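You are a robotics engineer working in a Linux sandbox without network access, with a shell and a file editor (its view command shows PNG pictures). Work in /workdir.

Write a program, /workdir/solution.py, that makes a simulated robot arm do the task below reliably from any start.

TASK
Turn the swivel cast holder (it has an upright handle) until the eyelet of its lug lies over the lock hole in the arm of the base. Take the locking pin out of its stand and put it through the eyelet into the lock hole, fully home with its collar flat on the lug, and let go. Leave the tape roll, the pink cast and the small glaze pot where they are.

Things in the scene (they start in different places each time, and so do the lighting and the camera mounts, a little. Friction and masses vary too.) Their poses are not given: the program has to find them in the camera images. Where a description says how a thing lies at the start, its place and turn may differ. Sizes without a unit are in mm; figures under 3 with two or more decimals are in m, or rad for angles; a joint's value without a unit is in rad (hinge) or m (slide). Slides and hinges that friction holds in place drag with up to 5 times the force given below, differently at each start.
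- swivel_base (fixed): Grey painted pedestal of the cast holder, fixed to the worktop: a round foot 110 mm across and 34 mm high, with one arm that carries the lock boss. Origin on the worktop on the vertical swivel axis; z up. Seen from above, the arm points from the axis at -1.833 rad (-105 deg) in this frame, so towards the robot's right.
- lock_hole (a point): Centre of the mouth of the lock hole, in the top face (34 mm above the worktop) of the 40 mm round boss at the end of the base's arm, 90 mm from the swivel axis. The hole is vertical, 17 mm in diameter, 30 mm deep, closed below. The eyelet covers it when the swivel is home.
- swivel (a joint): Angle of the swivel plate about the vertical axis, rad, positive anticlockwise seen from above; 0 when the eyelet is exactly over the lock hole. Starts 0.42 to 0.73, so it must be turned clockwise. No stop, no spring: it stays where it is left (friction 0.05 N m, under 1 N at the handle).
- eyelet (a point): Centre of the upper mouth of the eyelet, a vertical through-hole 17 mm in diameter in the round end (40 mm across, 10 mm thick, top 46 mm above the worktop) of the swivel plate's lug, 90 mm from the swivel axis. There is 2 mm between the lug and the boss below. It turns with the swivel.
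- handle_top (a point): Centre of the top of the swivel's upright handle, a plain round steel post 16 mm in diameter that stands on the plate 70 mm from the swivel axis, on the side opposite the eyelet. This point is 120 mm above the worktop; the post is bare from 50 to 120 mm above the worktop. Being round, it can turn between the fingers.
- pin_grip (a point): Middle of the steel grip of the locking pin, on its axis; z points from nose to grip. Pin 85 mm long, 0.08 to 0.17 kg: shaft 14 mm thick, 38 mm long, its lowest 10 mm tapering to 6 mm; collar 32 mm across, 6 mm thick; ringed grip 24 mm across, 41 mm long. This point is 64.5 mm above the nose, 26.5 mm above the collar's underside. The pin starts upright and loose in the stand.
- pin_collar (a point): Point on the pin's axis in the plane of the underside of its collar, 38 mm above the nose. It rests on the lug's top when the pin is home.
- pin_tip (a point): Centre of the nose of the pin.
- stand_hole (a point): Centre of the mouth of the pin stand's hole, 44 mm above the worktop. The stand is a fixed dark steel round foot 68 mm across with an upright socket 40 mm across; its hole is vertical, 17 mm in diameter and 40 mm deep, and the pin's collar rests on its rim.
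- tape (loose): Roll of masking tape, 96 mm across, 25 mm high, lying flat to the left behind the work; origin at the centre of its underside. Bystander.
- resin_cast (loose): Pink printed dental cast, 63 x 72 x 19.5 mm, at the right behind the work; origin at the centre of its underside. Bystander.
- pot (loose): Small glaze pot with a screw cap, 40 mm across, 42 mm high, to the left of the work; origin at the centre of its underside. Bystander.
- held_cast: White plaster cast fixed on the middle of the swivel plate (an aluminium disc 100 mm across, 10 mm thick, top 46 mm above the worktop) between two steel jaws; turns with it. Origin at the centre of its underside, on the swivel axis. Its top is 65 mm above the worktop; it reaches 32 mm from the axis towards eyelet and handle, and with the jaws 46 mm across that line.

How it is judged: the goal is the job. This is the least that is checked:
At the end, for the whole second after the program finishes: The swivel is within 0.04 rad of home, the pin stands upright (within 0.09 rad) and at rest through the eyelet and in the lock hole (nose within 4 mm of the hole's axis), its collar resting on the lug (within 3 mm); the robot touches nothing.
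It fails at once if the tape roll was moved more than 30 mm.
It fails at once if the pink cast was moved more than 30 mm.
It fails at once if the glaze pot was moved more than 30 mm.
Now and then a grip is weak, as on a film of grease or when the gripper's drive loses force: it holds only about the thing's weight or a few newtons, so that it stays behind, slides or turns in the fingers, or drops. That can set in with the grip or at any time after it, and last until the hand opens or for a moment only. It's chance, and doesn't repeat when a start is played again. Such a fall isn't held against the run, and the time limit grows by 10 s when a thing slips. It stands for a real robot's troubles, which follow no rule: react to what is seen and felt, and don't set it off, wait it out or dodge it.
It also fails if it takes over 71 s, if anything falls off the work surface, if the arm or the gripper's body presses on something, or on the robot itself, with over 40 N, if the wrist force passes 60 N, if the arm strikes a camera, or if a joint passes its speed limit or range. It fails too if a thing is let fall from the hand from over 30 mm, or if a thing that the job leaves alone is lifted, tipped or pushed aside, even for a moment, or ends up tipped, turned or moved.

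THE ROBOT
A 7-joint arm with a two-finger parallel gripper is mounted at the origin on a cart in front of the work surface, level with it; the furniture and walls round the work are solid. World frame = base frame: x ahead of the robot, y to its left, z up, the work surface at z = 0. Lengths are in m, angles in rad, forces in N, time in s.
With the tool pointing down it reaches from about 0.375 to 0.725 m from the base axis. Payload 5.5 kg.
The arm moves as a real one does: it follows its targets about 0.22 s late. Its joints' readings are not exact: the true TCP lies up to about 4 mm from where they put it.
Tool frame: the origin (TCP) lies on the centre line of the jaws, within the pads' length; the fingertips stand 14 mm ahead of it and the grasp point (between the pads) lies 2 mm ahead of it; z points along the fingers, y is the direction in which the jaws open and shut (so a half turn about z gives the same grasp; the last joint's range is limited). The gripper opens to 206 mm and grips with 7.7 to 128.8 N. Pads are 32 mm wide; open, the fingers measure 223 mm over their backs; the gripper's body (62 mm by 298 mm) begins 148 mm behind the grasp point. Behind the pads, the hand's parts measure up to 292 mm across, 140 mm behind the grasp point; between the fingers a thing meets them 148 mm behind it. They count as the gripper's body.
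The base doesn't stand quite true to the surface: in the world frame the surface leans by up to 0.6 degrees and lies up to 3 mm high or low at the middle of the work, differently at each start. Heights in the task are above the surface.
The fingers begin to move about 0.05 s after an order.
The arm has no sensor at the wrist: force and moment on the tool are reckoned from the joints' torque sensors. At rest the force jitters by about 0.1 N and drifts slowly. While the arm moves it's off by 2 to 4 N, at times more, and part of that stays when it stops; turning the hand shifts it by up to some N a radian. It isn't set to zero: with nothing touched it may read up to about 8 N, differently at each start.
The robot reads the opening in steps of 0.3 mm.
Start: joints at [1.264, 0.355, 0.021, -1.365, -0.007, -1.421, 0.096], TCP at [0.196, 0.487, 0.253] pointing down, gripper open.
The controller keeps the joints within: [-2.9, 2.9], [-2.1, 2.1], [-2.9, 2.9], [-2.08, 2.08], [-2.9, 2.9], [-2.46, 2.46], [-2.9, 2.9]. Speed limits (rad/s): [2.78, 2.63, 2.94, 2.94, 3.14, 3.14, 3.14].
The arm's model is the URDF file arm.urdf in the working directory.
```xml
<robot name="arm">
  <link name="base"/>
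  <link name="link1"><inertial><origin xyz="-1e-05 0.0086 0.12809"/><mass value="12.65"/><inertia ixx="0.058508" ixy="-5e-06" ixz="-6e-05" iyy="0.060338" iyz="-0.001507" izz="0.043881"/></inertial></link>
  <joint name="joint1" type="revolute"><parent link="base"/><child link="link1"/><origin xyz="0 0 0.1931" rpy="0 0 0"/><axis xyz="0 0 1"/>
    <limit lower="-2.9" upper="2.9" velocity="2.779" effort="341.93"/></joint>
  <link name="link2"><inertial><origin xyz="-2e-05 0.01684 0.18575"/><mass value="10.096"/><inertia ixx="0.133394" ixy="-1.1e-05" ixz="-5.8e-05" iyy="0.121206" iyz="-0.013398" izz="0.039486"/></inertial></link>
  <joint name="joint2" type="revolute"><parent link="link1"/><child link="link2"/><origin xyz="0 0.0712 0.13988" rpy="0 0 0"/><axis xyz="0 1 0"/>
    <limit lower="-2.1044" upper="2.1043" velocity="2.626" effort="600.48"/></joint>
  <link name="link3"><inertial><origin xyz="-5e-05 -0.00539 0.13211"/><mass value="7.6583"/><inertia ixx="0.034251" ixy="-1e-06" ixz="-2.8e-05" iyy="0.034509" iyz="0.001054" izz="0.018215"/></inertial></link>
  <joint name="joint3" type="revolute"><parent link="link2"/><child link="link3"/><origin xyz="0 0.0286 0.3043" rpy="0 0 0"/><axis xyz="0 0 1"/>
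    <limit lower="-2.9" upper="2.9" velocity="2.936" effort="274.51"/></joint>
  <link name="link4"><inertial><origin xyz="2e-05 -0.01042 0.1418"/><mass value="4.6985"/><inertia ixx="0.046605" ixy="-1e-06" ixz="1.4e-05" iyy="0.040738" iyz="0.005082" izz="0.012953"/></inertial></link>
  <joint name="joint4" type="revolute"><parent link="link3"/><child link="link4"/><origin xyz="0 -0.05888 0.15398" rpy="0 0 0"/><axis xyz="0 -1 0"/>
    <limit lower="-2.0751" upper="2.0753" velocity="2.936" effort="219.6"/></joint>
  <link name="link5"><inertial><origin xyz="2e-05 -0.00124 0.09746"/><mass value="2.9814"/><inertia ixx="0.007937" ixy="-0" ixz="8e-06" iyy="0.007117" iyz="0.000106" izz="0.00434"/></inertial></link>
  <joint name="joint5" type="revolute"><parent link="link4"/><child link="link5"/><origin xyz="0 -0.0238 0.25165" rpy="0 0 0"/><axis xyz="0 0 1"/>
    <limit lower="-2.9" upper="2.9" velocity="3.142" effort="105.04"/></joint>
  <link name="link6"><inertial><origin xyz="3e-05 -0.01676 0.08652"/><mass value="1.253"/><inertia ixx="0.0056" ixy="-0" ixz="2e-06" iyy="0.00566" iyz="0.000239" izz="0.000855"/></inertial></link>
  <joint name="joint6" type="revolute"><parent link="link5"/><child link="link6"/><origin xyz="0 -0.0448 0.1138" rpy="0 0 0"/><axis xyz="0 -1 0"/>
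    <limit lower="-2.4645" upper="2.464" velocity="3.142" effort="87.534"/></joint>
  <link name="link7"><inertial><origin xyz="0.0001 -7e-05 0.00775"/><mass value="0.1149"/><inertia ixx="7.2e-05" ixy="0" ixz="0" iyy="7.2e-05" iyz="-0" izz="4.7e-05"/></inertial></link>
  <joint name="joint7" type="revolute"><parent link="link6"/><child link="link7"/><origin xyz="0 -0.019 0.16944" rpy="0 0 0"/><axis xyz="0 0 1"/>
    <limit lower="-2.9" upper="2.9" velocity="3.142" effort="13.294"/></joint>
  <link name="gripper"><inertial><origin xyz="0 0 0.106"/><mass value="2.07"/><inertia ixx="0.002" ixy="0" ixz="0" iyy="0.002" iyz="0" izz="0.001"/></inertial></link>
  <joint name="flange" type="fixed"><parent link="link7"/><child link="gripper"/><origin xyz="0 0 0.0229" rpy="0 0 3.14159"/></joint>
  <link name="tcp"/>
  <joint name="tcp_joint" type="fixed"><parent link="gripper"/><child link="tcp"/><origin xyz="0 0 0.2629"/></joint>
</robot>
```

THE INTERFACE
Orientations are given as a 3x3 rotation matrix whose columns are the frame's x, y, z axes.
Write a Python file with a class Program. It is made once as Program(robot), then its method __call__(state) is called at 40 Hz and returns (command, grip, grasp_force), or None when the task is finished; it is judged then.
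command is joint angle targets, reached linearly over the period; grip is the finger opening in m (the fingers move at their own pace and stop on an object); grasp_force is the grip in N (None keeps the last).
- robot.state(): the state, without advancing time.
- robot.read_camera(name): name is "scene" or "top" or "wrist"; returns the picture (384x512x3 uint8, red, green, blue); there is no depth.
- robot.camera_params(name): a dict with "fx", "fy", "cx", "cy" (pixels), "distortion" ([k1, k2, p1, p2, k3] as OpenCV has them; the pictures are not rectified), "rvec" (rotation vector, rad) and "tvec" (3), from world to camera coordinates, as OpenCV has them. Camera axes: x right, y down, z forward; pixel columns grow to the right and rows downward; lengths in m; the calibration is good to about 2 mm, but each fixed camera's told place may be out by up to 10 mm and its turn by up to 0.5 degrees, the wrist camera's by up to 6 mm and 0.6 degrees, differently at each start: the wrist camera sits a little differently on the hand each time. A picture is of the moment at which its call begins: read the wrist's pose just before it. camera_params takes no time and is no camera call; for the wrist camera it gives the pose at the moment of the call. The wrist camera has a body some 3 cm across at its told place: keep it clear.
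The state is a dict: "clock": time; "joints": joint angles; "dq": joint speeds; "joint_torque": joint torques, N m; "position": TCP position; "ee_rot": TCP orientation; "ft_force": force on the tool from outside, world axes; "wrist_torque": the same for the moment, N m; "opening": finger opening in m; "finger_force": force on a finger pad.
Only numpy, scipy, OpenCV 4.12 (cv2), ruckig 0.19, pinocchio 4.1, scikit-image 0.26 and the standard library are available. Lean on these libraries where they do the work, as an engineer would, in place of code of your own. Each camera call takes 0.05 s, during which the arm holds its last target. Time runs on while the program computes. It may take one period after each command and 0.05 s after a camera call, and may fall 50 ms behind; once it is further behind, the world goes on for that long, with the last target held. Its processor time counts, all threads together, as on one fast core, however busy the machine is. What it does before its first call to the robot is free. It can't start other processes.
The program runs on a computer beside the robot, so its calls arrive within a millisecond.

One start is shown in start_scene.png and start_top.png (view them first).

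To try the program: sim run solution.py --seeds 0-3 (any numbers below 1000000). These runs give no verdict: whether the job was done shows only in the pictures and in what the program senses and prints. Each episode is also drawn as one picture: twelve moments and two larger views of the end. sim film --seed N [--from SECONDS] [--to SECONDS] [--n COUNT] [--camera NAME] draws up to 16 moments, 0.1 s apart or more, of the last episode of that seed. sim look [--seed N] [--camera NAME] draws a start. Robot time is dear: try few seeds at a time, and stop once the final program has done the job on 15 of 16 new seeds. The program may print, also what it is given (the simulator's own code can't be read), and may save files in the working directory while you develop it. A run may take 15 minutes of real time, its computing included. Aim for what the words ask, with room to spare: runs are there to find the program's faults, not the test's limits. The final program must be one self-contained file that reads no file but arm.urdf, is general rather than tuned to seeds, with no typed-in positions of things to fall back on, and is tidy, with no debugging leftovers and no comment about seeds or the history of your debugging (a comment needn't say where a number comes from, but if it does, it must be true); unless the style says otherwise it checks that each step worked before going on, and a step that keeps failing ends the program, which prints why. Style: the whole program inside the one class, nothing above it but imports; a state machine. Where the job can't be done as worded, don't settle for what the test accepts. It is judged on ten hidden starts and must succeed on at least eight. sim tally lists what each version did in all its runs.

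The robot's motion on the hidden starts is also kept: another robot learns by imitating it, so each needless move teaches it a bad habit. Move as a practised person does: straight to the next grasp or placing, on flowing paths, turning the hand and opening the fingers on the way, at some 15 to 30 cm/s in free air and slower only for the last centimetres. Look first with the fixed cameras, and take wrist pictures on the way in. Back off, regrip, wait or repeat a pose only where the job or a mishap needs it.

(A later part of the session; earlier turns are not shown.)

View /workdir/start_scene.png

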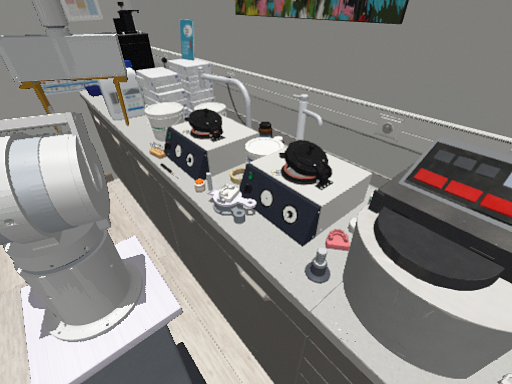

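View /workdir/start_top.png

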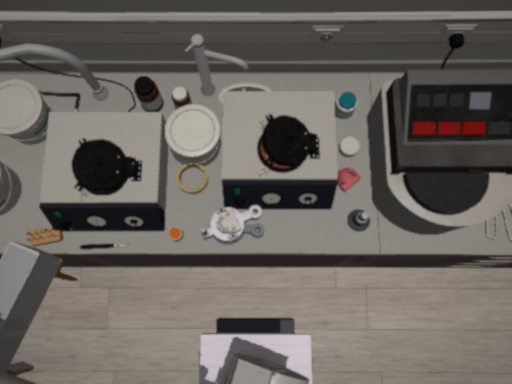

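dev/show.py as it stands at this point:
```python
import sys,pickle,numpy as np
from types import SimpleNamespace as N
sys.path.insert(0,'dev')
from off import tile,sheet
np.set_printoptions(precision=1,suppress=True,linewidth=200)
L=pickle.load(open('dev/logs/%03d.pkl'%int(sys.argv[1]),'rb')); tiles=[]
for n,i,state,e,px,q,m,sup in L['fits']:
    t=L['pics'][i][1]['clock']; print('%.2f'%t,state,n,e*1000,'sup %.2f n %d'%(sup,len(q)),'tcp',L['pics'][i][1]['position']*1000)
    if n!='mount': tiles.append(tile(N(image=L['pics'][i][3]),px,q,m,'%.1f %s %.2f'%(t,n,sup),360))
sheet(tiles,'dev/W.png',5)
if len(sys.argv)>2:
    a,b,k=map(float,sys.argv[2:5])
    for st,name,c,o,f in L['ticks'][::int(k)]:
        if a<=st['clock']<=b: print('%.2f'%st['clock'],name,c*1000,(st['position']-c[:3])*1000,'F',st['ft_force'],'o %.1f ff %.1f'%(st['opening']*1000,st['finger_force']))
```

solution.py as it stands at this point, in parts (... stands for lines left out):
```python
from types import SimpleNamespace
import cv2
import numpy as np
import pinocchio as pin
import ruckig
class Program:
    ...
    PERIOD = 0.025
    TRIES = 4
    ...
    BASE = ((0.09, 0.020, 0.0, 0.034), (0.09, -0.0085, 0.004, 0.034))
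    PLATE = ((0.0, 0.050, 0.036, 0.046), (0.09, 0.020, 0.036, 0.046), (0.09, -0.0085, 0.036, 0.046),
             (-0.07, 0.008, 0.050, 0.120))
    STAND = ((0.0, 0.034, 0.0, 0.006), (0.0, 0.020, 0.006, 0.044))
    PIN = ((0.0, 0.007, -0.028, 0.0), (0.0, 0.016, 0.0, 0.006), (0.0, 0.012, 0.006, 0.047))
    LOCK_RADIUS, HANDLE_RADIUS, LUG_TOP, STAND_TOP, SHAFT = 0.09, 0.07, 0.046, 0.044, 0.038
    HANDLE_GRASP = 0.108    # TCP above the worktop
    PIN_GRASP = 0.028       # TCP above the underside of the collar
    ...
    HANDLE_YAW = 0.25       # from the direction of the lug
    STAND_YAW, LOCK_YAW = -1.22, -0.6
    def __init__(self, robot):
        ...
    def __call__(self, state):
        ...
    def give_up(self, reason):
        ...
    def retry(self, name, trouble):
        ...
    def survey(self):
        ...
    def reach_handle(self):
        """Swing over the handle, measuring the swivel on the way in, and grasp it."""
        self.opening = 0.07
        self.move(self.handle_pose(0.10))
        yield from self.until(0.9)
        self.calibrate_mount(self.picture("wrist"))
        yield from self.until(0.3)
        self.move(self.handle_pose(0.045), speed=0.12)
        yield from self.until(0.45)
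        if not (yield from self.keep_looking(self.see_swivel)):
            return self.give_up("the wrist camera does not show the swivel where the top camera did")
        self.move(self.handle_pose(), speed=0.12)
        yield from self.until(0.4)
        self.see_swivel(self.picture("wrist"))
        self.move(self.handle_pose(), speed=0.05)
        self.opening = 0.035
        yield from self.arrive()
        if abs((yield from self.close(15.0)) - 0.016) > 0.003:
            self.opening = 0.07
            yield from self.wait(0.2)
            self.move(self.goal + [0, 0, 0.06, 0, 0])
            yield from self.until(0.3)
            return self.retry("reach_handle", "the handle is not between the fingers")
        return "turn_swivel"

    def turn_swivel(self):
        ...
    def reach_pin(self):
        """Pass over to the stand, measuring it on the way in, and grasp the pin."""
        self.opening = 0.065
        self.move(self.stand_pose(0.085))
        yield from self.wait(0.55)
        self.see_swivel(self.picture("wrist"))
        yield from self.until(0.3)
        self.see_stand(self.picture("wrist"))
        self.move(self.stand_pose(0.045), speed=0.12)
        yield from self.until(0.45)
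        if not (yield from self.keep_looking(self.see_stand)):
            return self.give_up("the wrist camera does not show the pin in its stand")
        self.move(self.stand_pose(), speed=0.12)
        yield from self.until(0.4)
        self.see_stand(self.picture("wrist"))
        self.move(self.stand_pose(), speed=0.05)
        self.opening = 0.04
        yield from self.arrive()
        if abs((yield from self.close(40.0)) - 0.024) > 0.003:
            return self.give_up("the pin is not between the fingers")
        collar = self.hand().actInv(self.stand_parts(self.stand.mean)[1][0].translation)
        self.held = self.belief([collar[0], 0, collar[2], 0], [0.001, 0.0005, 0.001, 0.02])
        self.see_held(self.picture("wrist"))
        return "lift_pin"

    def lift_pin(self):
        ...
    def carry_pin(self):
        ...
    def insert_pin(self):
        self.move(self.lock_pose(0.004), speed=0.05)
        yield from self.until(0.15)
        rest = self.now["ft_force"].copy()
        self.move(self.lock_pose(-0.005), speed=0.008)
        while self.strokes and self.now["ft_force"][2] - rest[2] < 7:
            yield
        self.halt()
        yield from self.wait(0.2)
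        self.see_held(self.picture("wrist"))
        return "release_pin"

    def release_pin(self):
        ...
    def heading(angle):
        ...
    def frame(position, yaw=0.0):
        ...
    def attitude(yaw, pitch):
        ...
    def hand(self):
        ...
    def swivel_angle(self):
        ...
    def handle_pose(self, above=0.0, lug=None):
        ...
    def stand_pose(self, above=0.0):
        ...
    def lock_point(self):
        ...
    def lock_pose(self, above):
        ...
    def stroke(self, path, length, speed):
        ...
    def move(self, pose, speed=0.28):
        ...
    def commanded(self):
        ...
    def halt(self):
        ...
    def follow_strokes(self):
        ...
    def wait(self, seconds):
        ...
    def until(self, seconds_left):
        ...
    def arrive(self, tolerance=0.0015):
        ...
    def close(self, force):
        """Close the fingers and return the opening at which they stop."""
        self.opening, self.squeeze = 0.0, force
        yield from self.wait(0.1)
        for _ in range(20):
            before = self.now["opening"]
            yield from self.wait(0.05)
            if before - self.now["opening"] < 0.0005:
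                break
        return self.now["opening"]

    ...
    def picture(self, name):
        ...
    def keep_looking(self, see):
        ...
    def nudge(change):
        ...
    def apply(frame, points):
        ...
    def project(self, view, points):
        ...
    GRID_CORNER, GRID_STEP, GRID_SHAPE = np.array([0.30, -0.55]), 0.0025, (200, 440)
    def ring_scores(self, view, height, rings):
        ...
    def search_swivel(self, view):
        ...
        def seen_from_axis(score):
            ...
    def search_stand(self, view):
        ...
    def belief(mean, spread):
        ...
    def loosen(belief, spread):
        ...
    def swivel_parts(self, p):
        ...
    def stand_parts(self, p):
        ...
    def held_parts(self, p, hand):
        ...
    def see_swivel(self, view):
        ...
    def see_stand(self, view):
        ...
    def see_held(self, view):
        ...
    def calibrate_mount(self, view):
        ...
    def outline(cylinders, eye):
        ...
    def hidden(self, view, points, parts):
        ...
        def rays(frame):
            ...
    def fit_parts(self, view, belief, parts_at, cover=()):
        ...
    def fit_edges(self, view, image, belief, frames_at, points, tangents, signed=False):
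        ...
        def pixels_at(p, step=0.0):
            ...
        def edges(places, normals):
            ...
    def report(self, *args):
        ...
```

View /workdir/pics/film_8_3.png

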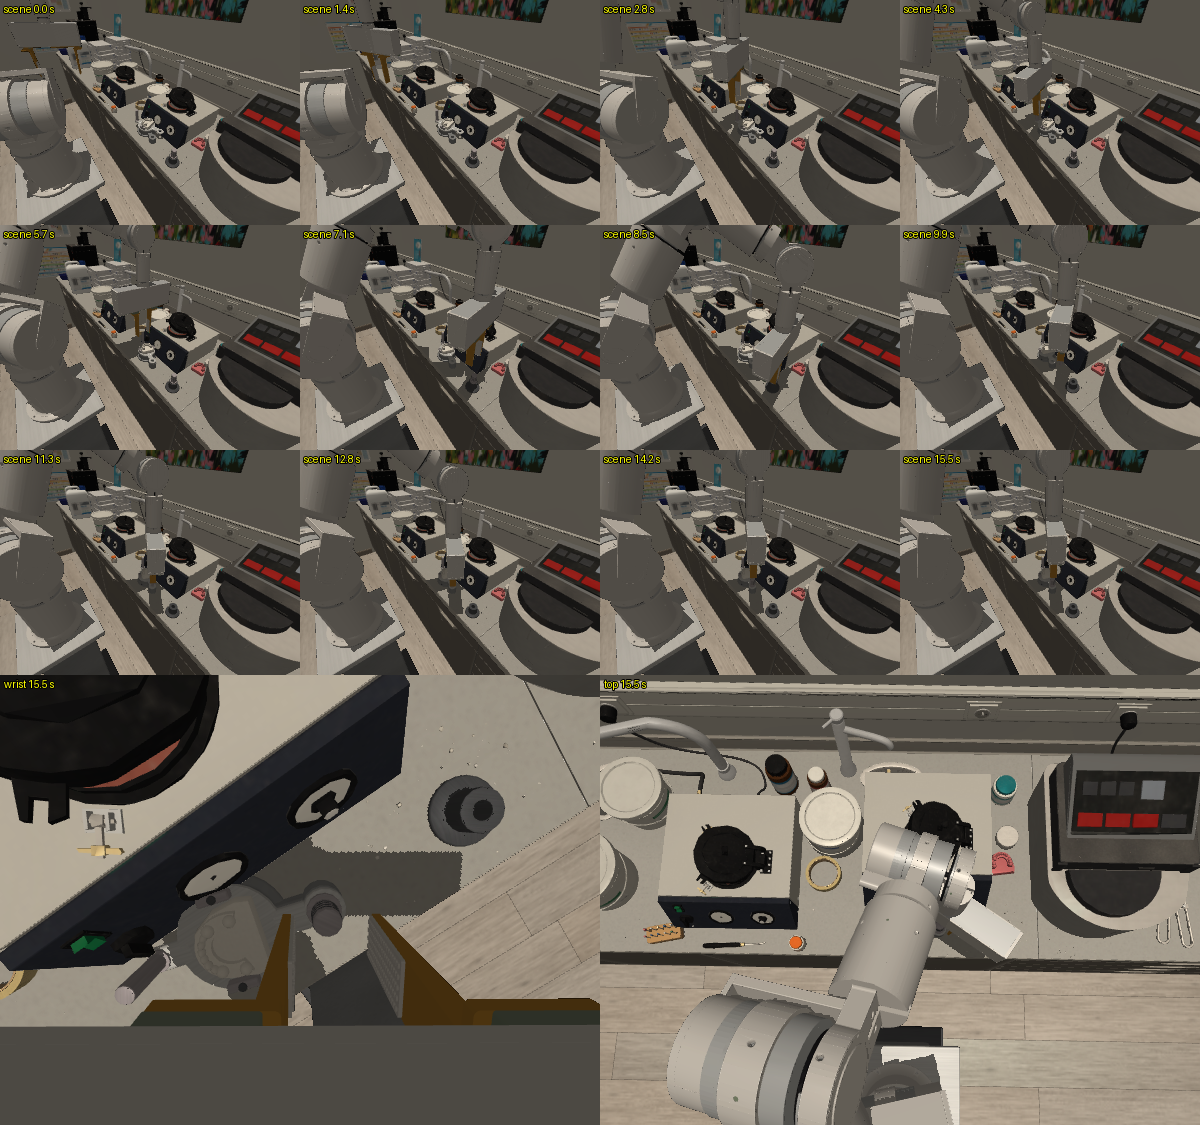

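```bash
cd /workdir; python - <<'E'
s=open('solution.py').read()
s=s.replace("self.close(15.0)","self.close(8.0)").replace("self.close(40.0)","self.close(22.0)")
s=s.replace("        self.opening, self.squeeze = 0.0, force\n","        self.halt()\n        self.opening, self.squeeze = 0.0, force\n")
open('solution.py','w').write(s)
E
python dev/mk.py; for s in 106 123 133 111 2; do sim run dev/run.py --seeds $s; done; for i in 1 2 3 4 5; do python dev/show.py $i; cp dev/W.png dev/W$i.png; done
```

```text
seed 106: ran (15.92 s, 0.32 s of it while the program computed)
  peaks (forces smoothed over 0.04 s; joint_speed as a share of its limit): {'wrist_N': 16.36, 'joint_speed': 0.27}
  printed:
    log dev/logs/001.pkl
seed 106 drawn, picture: /workdir/pics/film_9_106.png
1 run
seed 123: ran (16.36 s, 0.33 s of it while the program computed)
  peaks (forces smoothed over 0.04 s; joint_speed as a share of its limit): {'wrist_N': 15.45, 'joint_speed': 0.28}
  printed:
    5.3 s: the swivel is 0.017 rad from home; going to turn_swivel
    log dev/logs/002.pkl
seed 123 drawn, picture: /workdir/pics/film_10_123.png
1 run
seed 133: ran (16.48 s, 0.28 s of it while the program computed)
  peaks (forces smoothed over 0.04 s; joint_speed as a share of its limit): {'wrist_N': 17.18, 'joint_speed': 0.26}
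  printed:
    log dev/logs/003.pkl
seed 133 drawn, picture: /workdir/pics/film_11_133.png
1 run
seed 111: ran (16.01 s, 0.26 s of it while the program computed)
  peaks (forces smoothed over 0.04 s; joint_speed as a share of its limit): {'wrist_N': 14.55, 'joint_speed': 0.26}
  printed:
    log dev/logs/004.pkl
seed 111 drawn, picture: /workdir/pics/film_12_111.png
1 run
seed 2: ran (16.82 s, 1.04 s of it while the program computed)
  peaks (forces smoothed over 0.04 s; joint_speed as a share of its limit): {'wrist_N': 15.16, 'joint_speed': 0.31}
  printed:
    5.9 s: the swivel is 0.016 rad from home; going to turn_swivel
    log dev/logs/005.pkl
seed 2 drawn, picture: /workdir/pics/film_13_2.png
1 run
0.00 survey mount [-0.7  0.3 -1.1 -0.4  0.1  0.1] sup 0.98 n 112 tcp [195.4 486.9 252.1]
1.97 reach_handle mount [-1.4  0.3 -1.2 -0.6  1.6 -1.2] sup 1.00 n 112 tcp [333.5 219.2 229.3]
2.92 reach_handle swivel [  478.1   -57.4    -1.7 -1843.8 -1116.9] sup 0.65 n 361 tcp [437.3  12.6 208. ]
3.24 reach_handle swivel [  477.9   -57.2    -1.4 -1843.3 -1118.2] sup 0.63 n 364 tcp [445.7   3.1 180.4]
5.79 turn_swivel swivel [  477.2   -57.6    -1.4 -1843.  -1850.6] sup 0.59 n 274 tcp [495.6   9.8 105.7]
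6.87 reach_pin swivel [  477.1   -57.4    -1.3 -1843.1 -1848.2] sup 0.64 n 322 tcp [497.5 -24.9 162.7]
7.67 reach_pin stand [ 501.8 -300.2   -4.1   -0.5   -0.1] sup 0.85 n 250 tcp [ 500.2 -229.7  163.5]
7.94 reach_pin stand [ 501.8 -299.4   -3.4   -0.6    0.1] sup 0.86 n 258 tcp [ 500.2 -287.3  162.2]
8.27 reach_pin stand [ 501.7 -298.9   -3.4   -0.7    0.2] sup 0.78 n 262 tcp [ 502.2 -302.7  139.6]
9.17 reach_pin held [-0.9  0.1 28.7  5. ] sup 0.57 n 65 tcp [ 501.8 -298.9   69.9]
9.74 lift_pin held [-0.3  0.2 29.6 17.6] sup 0.73 n 64 tcp [ 500.7 -294.8   88.7]
10.54 carry_pin held [ 0.2  0.2 29.2 17.9] sup 0.89 n 64 tcp [ 471.9 -217.9  130. ]
10.54 carry_pin swivel [  476.9   -57.1    -1.2 -1843.5 -1848.2] sup 0.75 n 51 tcp [ 471.9 -217.9  130. ]
10.89 carry_pin held [ 0.3  0.1 28.6 21.2] sup 0.86 n 63 tcp [ 453.2 -154.7  131.4]
10.89 carry_pin swivel [  477.    -55.8    -1.  -1843.4 -1847.1] sup 0.52 n 183 tcp [ 453.2 -154.7  131.4]
13.12 insert_pin held [-0.1  0.1 27.4  6.8] sup 0.71 n 63 tcp [ 453.  -142.3   72.4]
0.00 survey mount [-0.1 -0.7 -1.1 -0.6  0.2  4.3] sup 1.00 n 112 tcp [195.4 486.9 252.1]
1.86 reach_handle mount [ 0.1 -0.9 -0.6 -0.9 -0.2  5. ] sup 1.00 n 112 tcp [342.2 240.7 230.7]
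2.81 reach_handle swivel [  470.2   -56.4     1.2 -1897.5 -1422.3] sup 0.75 n 361 tcp [461.4  39.4 207.8]
3.16 reach_handle swivel [  470.1   -56.1     1.5 -1897.7 -1422.6] sup 0.69 n 371 tcp [468.8  28.9 176.9]
5.28 turn_swivel swivel [  469.6   -55.5     2.1 -1898.5 -1881.1] sup 0.64 n 274 tcp [491.5  11.5 108.8]
6.03 turn_swivel swivel [  469.5   -55.5     2.5 -1898.8 -1894. ] sup 0.60 n 268 tcp [492.5  11.2 108.8]
7.11 reach_pin swivel [  469.4   -55.3     2.5 -1899.2 -1895.5] sup 0.74 n 318 tcp [503.6 -23.5 167.3]
7.86 reach_pin stand [ 558.4 -296.9   -1.9    0.2    0.1] sup 0.85 n 218 tcp [ 551.8 -208.9  164.9]
8.13 reach_pin stand [ 558.4 -296.2   -1.5    0.1    0.3] sup 0.90 n 258 tcp [ 566.  -266.3  162.8]
8.46 reach_pin stand [ 558.5 -295.8   -1.7    0.1    0.4] sup 0.84 n 257 tcp [ 566.5 -288.7  141.4]
9.36 reach_pin held [-1.   0.1 28.6 -8.1] sup 0.51 n 65 tcp [ 559.2 -295.7   71.6]
9.93 lift_pin held [-0.6  0.2 28.8  9.7] sup 0.72 n 64 tcp [ 558.3 -291.9   90. ]
10.86 carry_pin held [-0.4  0.2 28.3 21.3] sup 0.85 n 65 tcp [ 483.2 -199.4  132.3]
10.86 carry_pin swivel [  469.3   -54.8     2.7 -1899.1 -1895.6] sup 0.73 n 30 tcp [ 483.2 -199.4  132.3]
11.21 carry_pin held [-0.4  0.2 27.6 28. ] sup 0.77 n 64 tcp [ 444.4 -147.5  133.7]
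11.21 carry_pin swivel [  470.    -54.      2.7 -1899.8 -1895.4] sup 0.70 n 209 tcp [ 444.4 -147.5  133.7]
13.48 insert_pin held [-0.3  0.2 27.6 43.5] sup 0.67 n 64 tcp [ 442.1 -137.9   74.8]
0.00 survey mount [-0.4  3.8 -0.8 -3.7 -0.1 -2.7] sup 0.99 n 112 tcp [195.4 486.9 252.1]
1.48 reach_handle mount [-0.7  3.6 -0.1 -4.1  0.5 -3.4] sup 0.99 n 112 tcp [301.7 347.7 233.5]
2.43 reach_handle swivel [  477.7    85.2    -0.2 -1784.  -1063.4] sup 0.70 n 360 tcp [440.5 163.7 208. ]
2.76 reach_handle swivel [  477.5    85.3    -0.2 -1784.2 -1063.9] sup 0.71 n 376 tcp [450.  157.7 179.6]
5.36 turn_swivel swivel [  476.2    85.3    -0.2 -1784.  -1786.8] sup 0.58 n 266 tcp [490.7 153.7 106.7]
6.43 reach_pin swivel [  475.9    85.6    -0.1 -1784.3 -1785.8] sup 0.63 n 316 tcp [493.8 123.4 164.3]
7.78 reach_pin stand [ 476.2 -321.5   -1.7   -0.3    0.1] sup 0.87 n 251 tcp [ 486.1 -240.3  162.8]
8.03 reach_pin stand [ 476.3 -320.7   -0.9   -0.5    0.3] sup 0.87 n 259 tcp [ 484.8 -294.5  162. ]
8.36 reach_pin stand [ 476.3 -320.    -1.2   -0.4    0.4] sup 0.70 n 254 tcp [ 483.  -316.8  143.3]
9.28 reach_pin held [-0.5  0.  29.1 13.6] sup 0.32 n 65 tcp [ 476.4 -320.1   72.1]
9.86 lift_pin held [-0.3  0.2 28.4  2.1] sup 0.82 n 65 tcp [ 475.7 -315.6   90.6]
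11.21 carry_pin held [-0.1  0.1 28.1  8.2] sup 0.84 n 63 tcp [458.8 -81.8 131.3]
11.21 carry_pin swivel [  476.2    86.8     0.3 -1784.5 -1784.5] sup 0.79 n 154 tcp [458.8 -81.8 131.3]
11.56 carry_pin held [ 0.1  0.1 27.2 14. ] sup 0.83 n 63 tcp [455.3 -14.6 131.2]
11.56 carry_pin swivel [  475.9    86.8     0.3 -1784.5 -1783.2] sup 0.56 n 186 tcp [455.3 -14.6 131.2]
13.68 insert_pin held [-0.3  0.  25.8 -5. ] sup 0.73 n 63 tcp [457.6  -0.8  73.1]
0.00 survey mount [-1.9 -1.1 -2.9 -0.7 -0.8  5.5] sup 0.96 n 112 tcp [195.4 486.9 252.1]
1.83 reach_handle mount [-1.6 -1.3 -3.1 -1.1 -0.8  6.9] sup 1.00 n 112 tcp [322.6 237.3 229.1]
2.78 reach_handle swivel [  457.8   -37.5     2.3 -1801.  -1145.7] sup 0.76 n 362 tcp [425.   31.1 207.8]
3.08 reach_handle swivel [  457.6   -37.3     2.5 -1801.9 -1145.4] sup 0.73 n 364 tcp [433.2  22.4 183.5]
5.58 turn_swivel swivel [  456.7   -37.2     2.3 -1802.3 -1806.4] sup 0.59 n 280 tcp [472.9  30.8 109.6]
6.66 reach_pin swivel [  456.4   -37.1     2.2 -1803.2 -1805.4] sup 0.67 n 322 tcp [474.7  -3.2 167.4]
7.56 reach_pin stand [ 444.2 -301.8   -0.2   -0.3    0.2] sup 0.89 n 252 tcp [ 453.8 -236.2  163.5]
7.81 reach_pin stand [ 444.4 -301.     1.3   -0.3    0.5] sup 0.86 n 256 tcp [ 449.1 -290.7  162. ]
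8.11 reach_pin stand [ 444.4 -300.5    1.2   -0.3    0.7] sup 0.82 n 262 tcp [ 447.8 -308.2  146.3]
9.21 reach_pin held [-0.9  0.2 27.9 -5.1] sup 0.54 n 65 tcp [ 444.5 -300.    74.1]
9.78 lift_pin held [-0.3  0.2 29.   5.1] sup 0.64 n 64 tcp [ 444.1 -295.5   93.1]
10.63 carry_pin held [ 0.2  0.2 28.8  6. ] sup 0.78 n 64 tcp [ 436.4 -200.1  133.8]
10.63 carry_pin swivel [  456.3   -35.4     2.8 -1804.1 -1804.1] sup 0.84 n 147 tcp [ 436.4 -200.1  133.8]
10.98 carry_pin held [ 0.5  0.2 27.6  4.6] sup 0.80 n 64 tcp [ 434.1 -134.6  134.1]
10.98 carry_pin swivel [  456.6   -35.1     2.7 -1804.7 -1803.6] sup 0.64 n 204 tcp [ 434.1 -134.6  134.1]
13.21 insert_pin held [ 0.3  0.2 26.  -0.1] sup 0.66 n 64 tcp [ 436.4 -122.8   75.2]
0.00 survey mount [-1.5 -3.7 -3.2  1.3 -1.3 -2.8] sup 1.00 n 112 tcp [195.4 486.9 252.1]
2.20 reach_handle mount [-1.8 -3.7 -3.7  0.6 -1.1 -3.8] sup 1.00 n 112 tcp [320.1 336.2 234.1]
3.15 reach_handle swivel [  460.6    82.6    -1.7 -1934.2 -1421.1] sup 0.73 n 363 tcp [455.3 169.  207.8]
3.50 reach_handle swivel [  460.5    83.     -1.7 -1933.2 -1421.1] sup 0.76 n 382 tcp [463.5 163.3 176.2]
5.90 turn_swivel swivel [  460.3    83.8    -1.9 -1933.9 -1917.4] sup 0.60 n 278 tcp [484.  150.1 105. ]
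6.65 turn_swivel swivel [  460.2    83.8    -2.1 -1934.8 -1930.8] sup 0.54 n 275 tcp [484.9 149.7 105. ]
7.72 reach_pin swivel [  459.8    83.2    -2.2 -1934.8 -1927.3] sup 0.65 n 314 tcp [483.9 117.2 163.4]
8.50 reach_pin stand [ 438.1 -166.9   -2.7   -0.3   -0. ] sup 0.84 n 251 tcp [459.1 -82.6 161.4]
8.78 reach_pin stand [ 438.1 -165.8   -2.5   -0.4    0.1] sup 0.85 n 256 tcp [ 448.  -140.1  158.8]
9.10 reach_pin stand [ 438.1 -164.9   -2.7   -0.3    0.3] sup 0.86 n 259 tcp [ 447.  -164.2  141.5]
10.20 reach_pin held [-1.   0.1 27.8  4.2] sup 0.63 n 65 tcp [ 438.2 -164.8   70.1]
10.78 lift_pin held [-0.8  0.2 29.1 37.2] sup 0.78 n 64 tcp [ 436.7 -163.1   89.4]
11.68 carry_pin held [-0.7  0.2 28.7 45.2] sup 0.90 n 63 tcp [428.6 -54.5 129.6]
11.68 carry_pin swivel [  460.     84.6    -1.8 -1934.9 -1927.1] sup 0.55 n 159 tcp [428.6 -54.5 129.6]
12.03 carry_pin held [-0.6  0.2 27.7 49.5] sup 0.86 n 63 tcp [427.9 -12.1 129.1]
12.03 carry_pin swivel [  460.3    85.3    -1.8 -1934.9 -1927.2] sup 0.59 n 200 tcp [427.9 -12.1 129.1]
13.96 insert_pin held [-1.   0.2 26.6 35.5] sup 0.75 n 63 tcp [429.1   1.5  73.3]
```

View /workdir/dev/W3.png

View /workdir/dev/W5.png

```bash
cd /workdir; python dev/show.py 5 9.5 15 3 | tail -n +17;  python dev/show.py 2 4 6.2 3 | tail -n +17
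```

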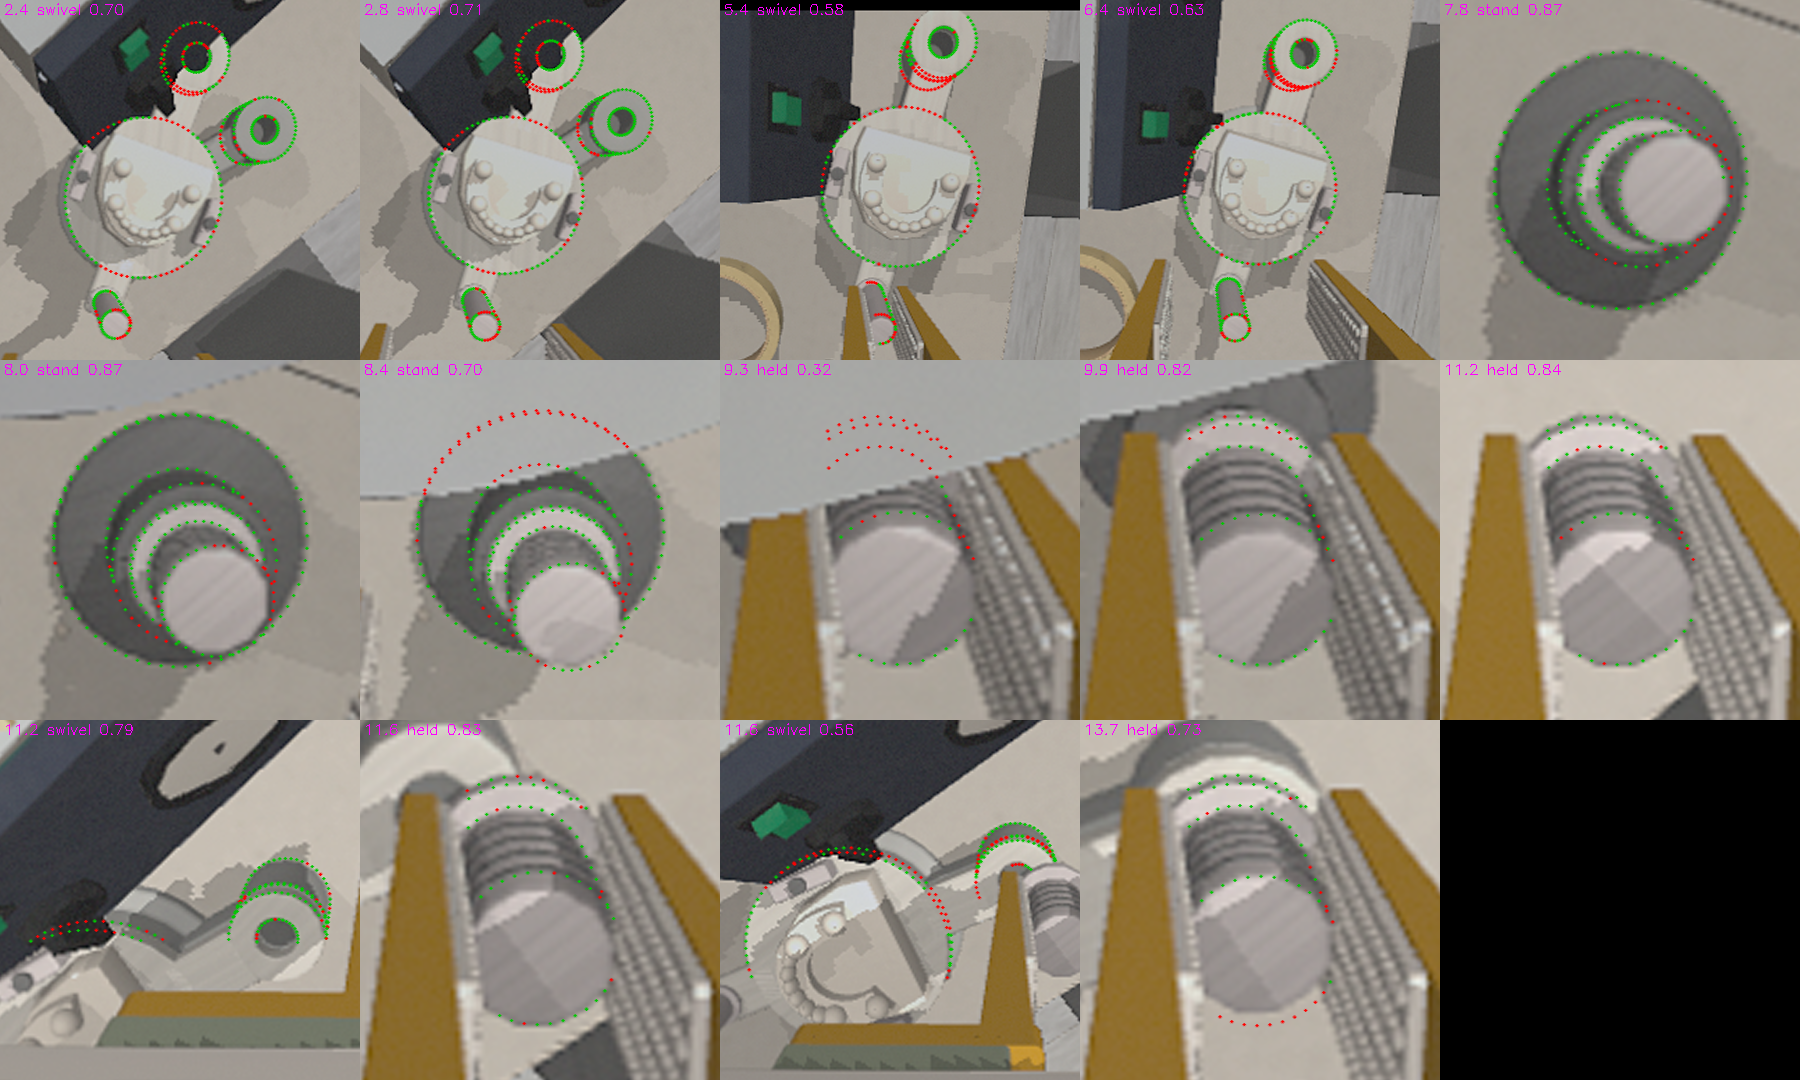

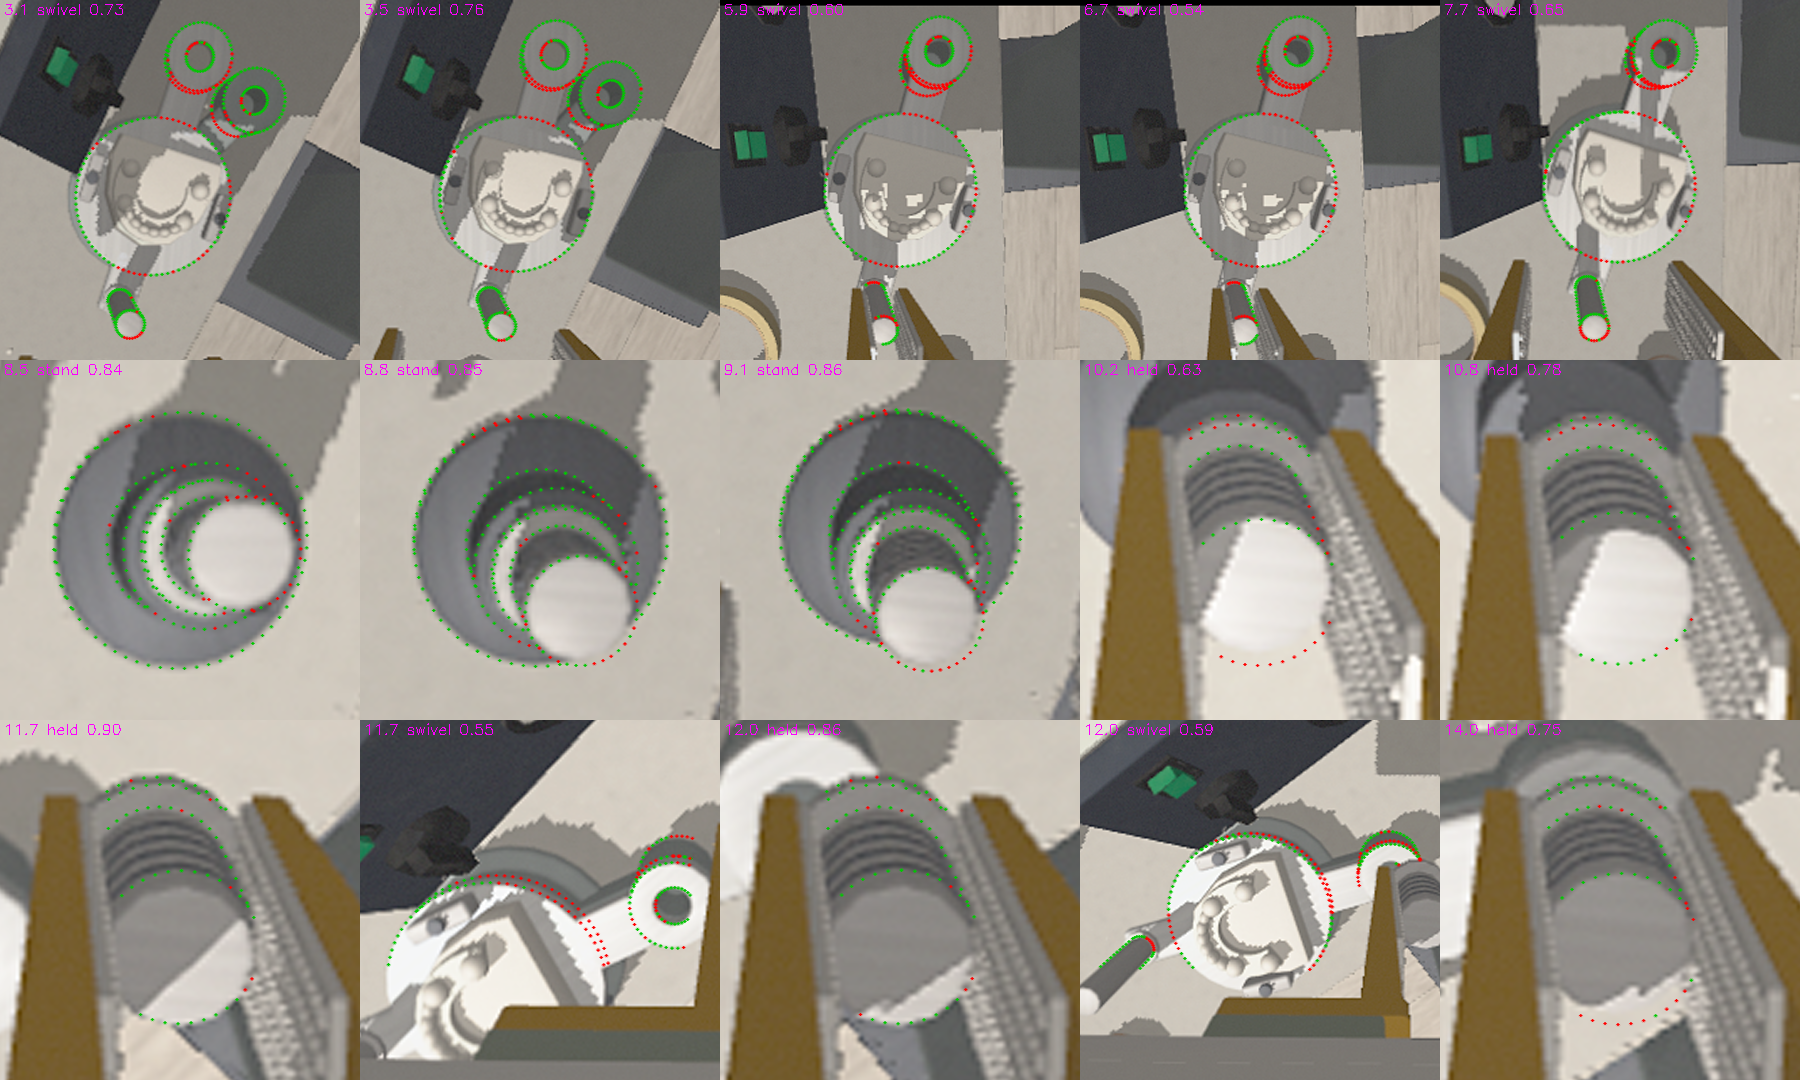

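```text
13.96 insert_pin held [-1.   0.2 26.6 35.5] sup 0.75 n 63 tcp [429.1   1.5  73.3]
9.53 reach_pin [  437.7  -164.7    69.3 -1220.      0. ] [-0.9 -0.1 12.4] F [-4.7 -2.3 -1.9] o 40.1 ff 0.0
9.60 reach_pin [  437.7  -164.7    69.3 -1220.      0. ] [-1.2  0.5  6.2] F [-4.8 -0.2 -1.6] o 40.1 ff 0.0
9.68 reach_pin [  437.7  -164.7    69.3 -1220.      0. ] [-1.1  0.5  2.8] F [-4.3  0.4 -0.2] o 40.1 ff 0.0
9.75 reach_pin [  437.7  -164.7    69.3 -1220.      0. ] [-0.4  0.   1.7] F [-4.3  0.2 -0.1] o 40.1 ff 0.0
9.82 reach_pin [  437.7  -164.7    69.3 -1220.      0. ] [ 0.4 -0.4  1.4] F [-5.   0.5 -0.3] o 40.1 ff 0.0
9.90 reach_pin [  437.7  -164.7    69.3 -1220.      0. ] [ 0.8 -0.5  1.3] F [-5.   0.3 -1.2] o 40.1 ff 0.0
9.97 reach_pin [  437.7  -164.7    70.4 -1220.      0. ] [ 0.7 -0.3 -0.1] F [-4.8 -0.2 -1.3] o 40.1 ff 0.0
10.05 reach_pin [  437.7  -164.7    70.4 -1220.      0. ] [ 0.5 -0.1 -0.3] F [-5.   0.1 -1.3] o 34.4 ff 0.0
10.12 reach_pin [  437.7  -164.7    70.4 -1220.      0. ] [ 0.5 -0.1 -0.3] F [-4.7 -0.3 -0.5] o 23.6 ff 22.0
10.20 lift_pin [  437.7  -164.7    70.4 -1220.      0. ] [ 0.5 -0.1 -0.3] F [-4.7 -0.2 -0.6] o 23.6 ff 22.0
10.32 lift_pin [  437.7  -164.7    71.4 -1220.      0. ] [ 0.5 -0.1 -1.3] F [-4.7 -0.2 -0.7] o 23.6 ff 22.0
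10.40 lift_pin [  437.7  -164.7    75.8 -1220.      0. ] [ 0.5 -0.1 -5.6] F [-4.8 -0.2 -0.7] o 23.6 ff 22.0
10.47 lift_pin [  437.7  -164.7    84.5 -1220.      0. ] [  0.5  -0.1 -14.3] F [-4.7 -0.2 -0.8] o 23.6 ff 22.0
10.55 lift_pin [  437.7  -164.7    95.4 -1220.      0. ] [ -0.6   0.7 -25.1] F [ 3.  -2.8  0.4] o 23.6 ff 22.0
10.62 lift_pin [  437.7  -164.7   106.7 -1220.      0. ] [ -1.1   2.  -33.8] F [ 5.2 -4.2 -7.8] o 23.6 ff 22.1
10.70 lift_pin [  437.7  -164.7   117.2 -1220.      0. ] [ -1.2   1.9 -37.5] F [ 4.6 -1.  -7. ] o 23.6 ff 22.1
10.78 carry_pin [  437.7  -164.7   124.8 -1219.9    -0. ] [ -1.    1.6 -35.4] F [ 0.9 -1.5 -6.1] o 23.6 ff 22.0
10.90 carry_pin [  437.7  -163.7   128.  -1216.2    -0.2] [ -1.    0.2 -21.4] F [-3.3 -1.3 -4.6] o 23.6 ff 22.0
10.97 carry_pin [  437.4  -159.3   128.4 -1199.8    -1.2] [ -0.2  -4.8 -13.6] F [-3.4 -1.5 -3.8] o 23.6 ff 22.0
11.05 carry_pin [  436.9  -150.1   128.5 -1164.8    -3.3] [  0.9 -14.1  -7.6] F [-3.5 -1.4 -4.3] o 23.6 ff 22.0
11.12 carry_pin [  436.   -135.8   128.5 -1110.7    -6.6] [  2.  -26.9  -4. ] F [-5.4 -1.6 -4.2] o 23.6 ff 22.0
11.20 carry_pin [  434.9  -117.1   128.6 -1040.1   -10.8] [  4.3 -41.4  -1.3] F [-3.2 -3.3 -3.6] o 23.6 ff 22.0
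11.28 carry_pin [ 433.7  -96.3  128.7 -961.7  -15.5] [  3.5 -53.6   0.3] F [-3.1 -1.8 -1. ] o 23.6 ff 22.0
11.35 carry_pin [ 432.4  -75.4  128.7 -882.4  -20.3] [  2.1 -62.2   0.9] F [-4.  -4.2 -4.1] o 23.6 ff 22.0
11.43 carry_pin [ 431.2  -54.5  128.8 -803.4  -25. ] [  1.7 -66.3   0.8] F [-4.5 -3.4 -3.2] o 23.6 ff 22.0
11.50 carry_pin [ 430.   -34.9  128.9 -729.4  -29.4] [  1.6 -65.9   0.6] F [-2.9 -3.9 -3.6] o 23.6 ff 22.0
11.68 carry_pin [ 429.1  -19.1  128.9 -669.6  -33. ] [ -0.5 -35.4   0.7] F [-3.1 -1.1 -3.4] o 23.6 ff 22.0
11.81 carry_pin [ 428.4   -8.3  128.9 -628.8  -35.5] [ -0.3 -30.1   1.1] F [-2.2 -2.6 -2. ] o 23.6 ff 22.0
11.88 carry_pin [ 428.1   -2.5  129.  -607.   -36.8] [  0.4 -27.5   1. ] F [-3.1 -3.7 -3.2] o 23.6 ff 22.0
11.96 carry_pin [ 428.    -0.8  129.  -600.4  -37.2] [  0.5 -20.1   0.6] F [-2.1 -2.8 -2.7] o 23.6 ff 22.0
12.03 insert_pin [ 428.    -0.7  128.9 -600.   -37.2] [ -0.  -11.4   0.2] F [-1.4 -3.2 -3.7] o 23.6 ff 22.0
12.16 insert_pin [ 428.    -0.6  128.  -600.   -37.4] [-0.5 -2.8  1. ] F [-3.7 -1.2 -4.4] o 23.6 ff 22.0
12.23 insert_pin [ 428.    -0.5  124.8 -600.   -38.2] [-0.2 -1.7  4.3] F [-2.9 -2.3 -3.9] o 23.6 ff 22.0
12.31 insert_pin [ 428.    -0.3  121.  -600.   -39. ] [ 0.5 -1.7  7.8] F [-2.8 -2.7 -3.8] o 23.6 ff 22.0
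12.38 insert_pin [ 428.    -0.2  117.3 -600.   -39.9] [ 1.3 -1.9 10.8] F [-3.3 -2.4 -2.6] o 23.6 ff 22.0
12.46 insert_pin [ 428.     0.   113.5 -600.   -40.8] [ 1.6 -2.  12.9] F [-3.3 -2.2 -1.7] o 23.6 ff 22.0
12.53 insert_pin [ 428.     0.2  109.8 -600.   -41.6] [ 1.4 -2.4 13.7] F [-2.8 -1.9 -1.6] o 23.6 ff 22.0
12.61 insert_pin [ 428.     0.3  106.1 -600.   -42.5] [ 0.8 -2.6 13.5] F [-3.1 -2.8 -2.6] o 23.6 ff 22.0
12.68 insert_pin [ 428.     0.5  102.3 -600.   -43.4] [ 0.3 -2.  12.7] F [-3.6 -2.7 -0.7] o 23.6 ff 22.0
12.76 insert_pin [ 428.     0.7   98.6 -600.   -44.2] [-0.  -1.5 12.1] F [-3.6 -2.1 -1.7] o 23.6 ff 22.0
12.83 insert_pin [ 428.     0.9   94.8 -600.   -45.1] [-0.  -1.1 11.8] F [-5.  -2.4 -0.7] o 23.6 ff 22.0
12.91 insert_pin [ 428.     1.    91.1 -600.   -46. ] [-0.  -0.7 11.7] F [-3.8 -2.7 -1.7] o 23.6 ff 22.0
12.98 insert_pin [ 428.     1.2   87.3 -600.   -46.8] [-0.  -0.3 11.7] F [-3.9 -1.7 -1.5] o 23.6 ff 22.0
13.06 insert_pin [ 428.     1.4   83.6 -600.   -47.7] [-0.   0.  11.8] F [-2.4 -1.6 -2.5] o 23.6 ff 22.0
13.13 insert_pin [ 428.     1.5   79.8 -600.   -48.6] [ 0.1  0.4 11.8] F [-3.7 -2.3 -1.5] o 23.6 ff 22.0
13.21 insert_pin [ 428.     1.7   76.6 -600.   -49.3] [-0.3  0.8 11.2] F [-6.1 -2.2 -1.4] o 23.6 ff 22.0
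13.28 insert_pin [ 428.     1.7   75.2 -600.   -49.5] [-0.5  1.2  8.8] F [-5.7 -1.3 -0.7] o 23.6 ff 22.0
13.36 insert_pin [ 428.     1.7   74.6 -600.   -49.5] [-0.6  1.3  5.8] F [-4.8 -2.1 -1.5] o 23.6 ff 22.0
13.43 insert_pin [ 428.     1.7   74.  -600.   -49.5] [-0.7  1.1  3.6] F [-5.4 -2.8 -1.8] o 23.6 ff 22.0
13.51 insert_pin [ 428.     1.7   73.4 -600.   -49.5] [-0.6  0.8  2.6] F [-6.3 -1.6 -1.3] o 23.6 ff 22.0
13.58 insert_pin [ 428.     1.7   72.8 -600.   -49.5] [-0.4  0.5  2.3] F [-6.9 -1.3 -1.3] o 23.6 ff 22.0
13.66 insert_pin [ 428.     1.7   72.2 -600.   -49.5] [-0.2  0.3  2.2] F [-6.4 -0.1 -1.2] o 23.6 ff 22.0
13.73 insert_pin [ 428.     1.7   71.6 -600.   -49.5] [-0.   0.1  2.2] F [-6.2 -0.7  5.4] o 23.6 ff 22.0
13.81 insert_pin [ 428.     1.7   73.7 -600.   -49.5] [ 0.7 -0.1 -0.2] F [-4.9 -1.1  8.6] o 23.6 ff 22.0
13.88 insert_pin [ 428.     1.7   73.7 -600.   -49.5] [ 1.1 -0.2 -0.4] F [-4.2 -0.9  9.5] o 23.6 ff 22.0
13.96 release_pin [ 428.     1.7   73.7 -600.   -49.5] [ 1.1 -0.2 -0.4] F [-4.2 -0.8  9.6] o 23.6 ff 22.0
14.08 release_pin [ 428.     1.7   73.7 -600.   -49.5] [ 1.  -0.2 -0.4] F [-3.4 -1.  -2.5] o 25.4 ff 0.0
14.16 release_pin [ 428.     1.7   73.7 -600.   -49.5] [ 1.1 -0.2 -0.4] F [-2.1 -1.1 -1.6] o 39.5 ff 0.0
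14.23 release_pin [ 428.     1.7   73.8 -600.   -49.5] [ 1.1 -0.2 -0.5] F [-2.5 -1.3 -1.9] o 47.8 ff 0.0
14.31 release_pin [ 428.     1.7   75.6 -600.   -49.5] [ 1.1 -0.2 -2.3] F [-2.5 -1.2 -2. ] o 49.6 ff 0.0
14.38 release_pin [ 428.     1.7   81.5 -600.   -49.5] [ 1.  -0.2 -8.3] F [-2.5 -1.2 -1.9] o 49.9 ff 0.0
14.46 release_pin [ 428.     1.7   92.3 -600.   -49.5] [  0.8  -0.2 -19. ] F [-0.7 -1.3 -2.3] o 49.9 ff 0.0
14.53 release_pin [ 428.     1.7  106.  -600.   -49.5] [ -2.7   0.3 -32.1] F [-2.3 -1.9 -4.5] o 49.9 ff 0.0
14.61 release_pin [ 428.     1.7  120.2 -600.   -49.5] [ -5.2   0.8 -41.3] F [-2.4  0.1 -5.9] o 49.9 ff 0.0
14.68 release_pin [ 428.     1.7  132.3 -600.   -49.5] [ -4.1   0.5 -42.9] F [-3.3 -2.1 -6.1] o 49.9 ff 0.0
14.76 release_pin [ 428.     1.7  140.1 -600.   -49.5] [ -1.9   0.7 -37.6] F [-3.9  0.  -5.1] o 49.9 ff 0.0
14.83 release_pin [ 428.     1.7  143.2 -600.   -49.5] [ -0.2   1.1 -27.5] F [-4.9 -2.5 -3.6] o 49.9 ff 0.0
14.91 release_pin [ 428.     1.7  143.7 -600.   -49.5] [  1.1   1.5 -16.7] F [-3.2 -1.  -3.5] o 49.9 ff 0.0
14.98 release_pin [ 428.     1.7  143.7 -600.   -49.5] [ 1.8  1.6 -8.8] F [-3.6 -0.1 -2.5] o 49.9 ff 0.0
13.48 insert_pin held [-0.3  0.2 27.6 43.5] sup 0.67 n 64 tcp [ 442.1 -137.9   74.8]
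4.03 reach_handle [  459.8    13.2   110.9 -1172.6     0. ] [ 1.   0.1 -0.1] F [-1.  -6.   0.7] o 15.8 ff 11.4
4.11 turn_swivel [  459.9    13.2   110.9 -1174.4     0. ] [ 0.9  0.1 -0.1] F [-0.5 -5.8  1.1] o 15.8 ff 8.4
4.18 turn_swivel [  461.7    13.4   110.9 -1200.4     0. ] [-0.9 -0.2 -0.1] F [-0.6 -5.8  1. ] o 15.8 ff 7.9
4.26 turn_swivel [  466.2    13.8   110.9 -1264.7     0. ] [-5.4 -0.6 -0.1] F [-0.7 -5.7  1.1] o 15.8 ff 8.0
4.33 turn_swivel [  471.4    13.9   110.9 -1339.6     0. ] [-10.7  -0.5  -0.6] F [ -3.2 -12.1  15.3] o 15.8 ff 8.0
4.41 turn_swivel [  476.7    13.6   110.9 -1414.6     0. ] [-14.9   0.4  -1.4] F [ -1.4 -12.9  13.7] o 15.8 ff 8.0
4.48 turn_swivel [  481.9    12.9   110.9 -1489.6     0. ] [-17.1   1.5  -1.7] F [-4.4 -9.  14.5] o 15.8 ff 8.0
4.56 turn_swivel [  487.     11.9   110.9 -1564.4     0. ] [-17.4   2.7  -1.7] F [-6.6 -6.5  9.1] o 15.8 ff 8.0
4.63 turn_swivel [  491.1    10.7   110.9 -1625.4     0. ] [-16.4   3.8  -1.8] F [-6.3 -7.3 11.5] o 15.8 ff 8.0
4.71 turn_swivel [  492.5    10.3   110.9 -1646.7     0. ] [-12.7   3.8  -1.8] F [-7.  -8.6 11.5] o 15.8 ff 8.0
4.78 turn_swivel [  492.6    10.2   110.9 -1647.7     0. ] [-8.   3.  -1.9] F [-5.8 -7.4 12.3] o 15.8 ff 8.0
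4.86 turn_swivel [  492.6    10.2   110.9 -1647.7     0. ] [-4.2  2.1 -2. ] F [-7.1 -7.7 11.2] o 15.8 ff 8.0
4.93 turn_swivel [  492.6    10.2   110.9 -1647.7     0. ] [-2.   1.5 -2.1] F [-5.6 -7.8 13.6] o 15.8 ff 8.0
5.01 turn_swivel [  492.6    10.2   110.9 -1647.7     0. ] [-1.3  1.3 -2.1] F [-6.1 -7.7 13.4] o 15.8 ff 8.0
5.08 turn_swivel [  492.6    10.2   110.9 -1647.7     0. ] [-1.1  1.3 -2.1] F [-5.7 -9.6 10. ] o 15.8 ff 8.0
5.16 turn_swivel [  492.6    10.2   110.9 -1647.7     0. ] [-1.1  1.3 -2.1] F [-5.6 -9.5  8.5] o 15.8 ff 8.0
5.23 turn_swivel [  492.6    10.2   110.9 -1647.7     0. ] [-1.1  1.3 -2.1] F [-5.4 -9.7  7.2] o 15.8 ff 8.0
5.36 turn_swivel [  492.7    10.2   110.9 -1649.5     0. ] [-1.2  1.3 -2.1] F [-5.3 -9.6  7.3] o 15.8 ff 8.0
5.43 turn_swivel [  493.5     9.9   110.9 -1661.8     0. ] [-2.   1.6 -2.1] F [-5.3 -9.5  7.3] o 15.8 ff 8.0
5.51 turn_swivel [  493.8     9.8   110.9 -1665.1     0. ] [-2.2  1.7 -2.1] F [-5.5 -9.3  6.6] o 15.8 ff 8.0
5.58 turn_swivel [  493.8     9.8   110.9 -1665.1     0. ] [-2.1  1.6 -2.1] F [ -6.2 -10.    7.1] o 15.8 ff 8.0
5.66 turn_swivel [  493.8     9.8   110.9 -1665.1     0. ] [-1.6  1.5 -2.1] F [ -6.6 -10.1   7.1] o 15.8 ff 8.0
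5.73 turn_swivel [  493.8     9.8   110.9 -1665.1     0. ] [-1.3  1.4 -2.2] F [-7.1 -9.3  8.1] o 15.8 ff 8.0
5.81 turn_swivel [  493.8     9.8   110.9 -1665.1     0. ] [-1.2  1.4 -2.2] F [-7.1 -8.9  8.2] o 15.8 ff 8.0
5.88 turn_swivel [  493.8     9.8   110.9 -1665.1     0. ] [-1.2  1.4 -2.2] F [-6.9 -9.   8.2] o 15.8 ff 8.0
5.96 turn_swivel [  493.8     9.8   110.9 -1665.1     0. ] [-1.2  1.4 -2.2] F [-7.  -8.9  7.8] o 15.8 ff 8.0
6.03 turn_swivel [  493.8     9.8   110.9 -1665.1     0. ] [-1.2  1.4 -2.2] F [-7.1 -8.9  7.6] o 15.8 ff 8.0
6.16 turn_swivel [  493.8     9.8   110.9 -1665.1     0. ] [-1.2  1.5 -2.2] F [-4.2 -5.1 -2. ] o 17.6 ff 0.0
```

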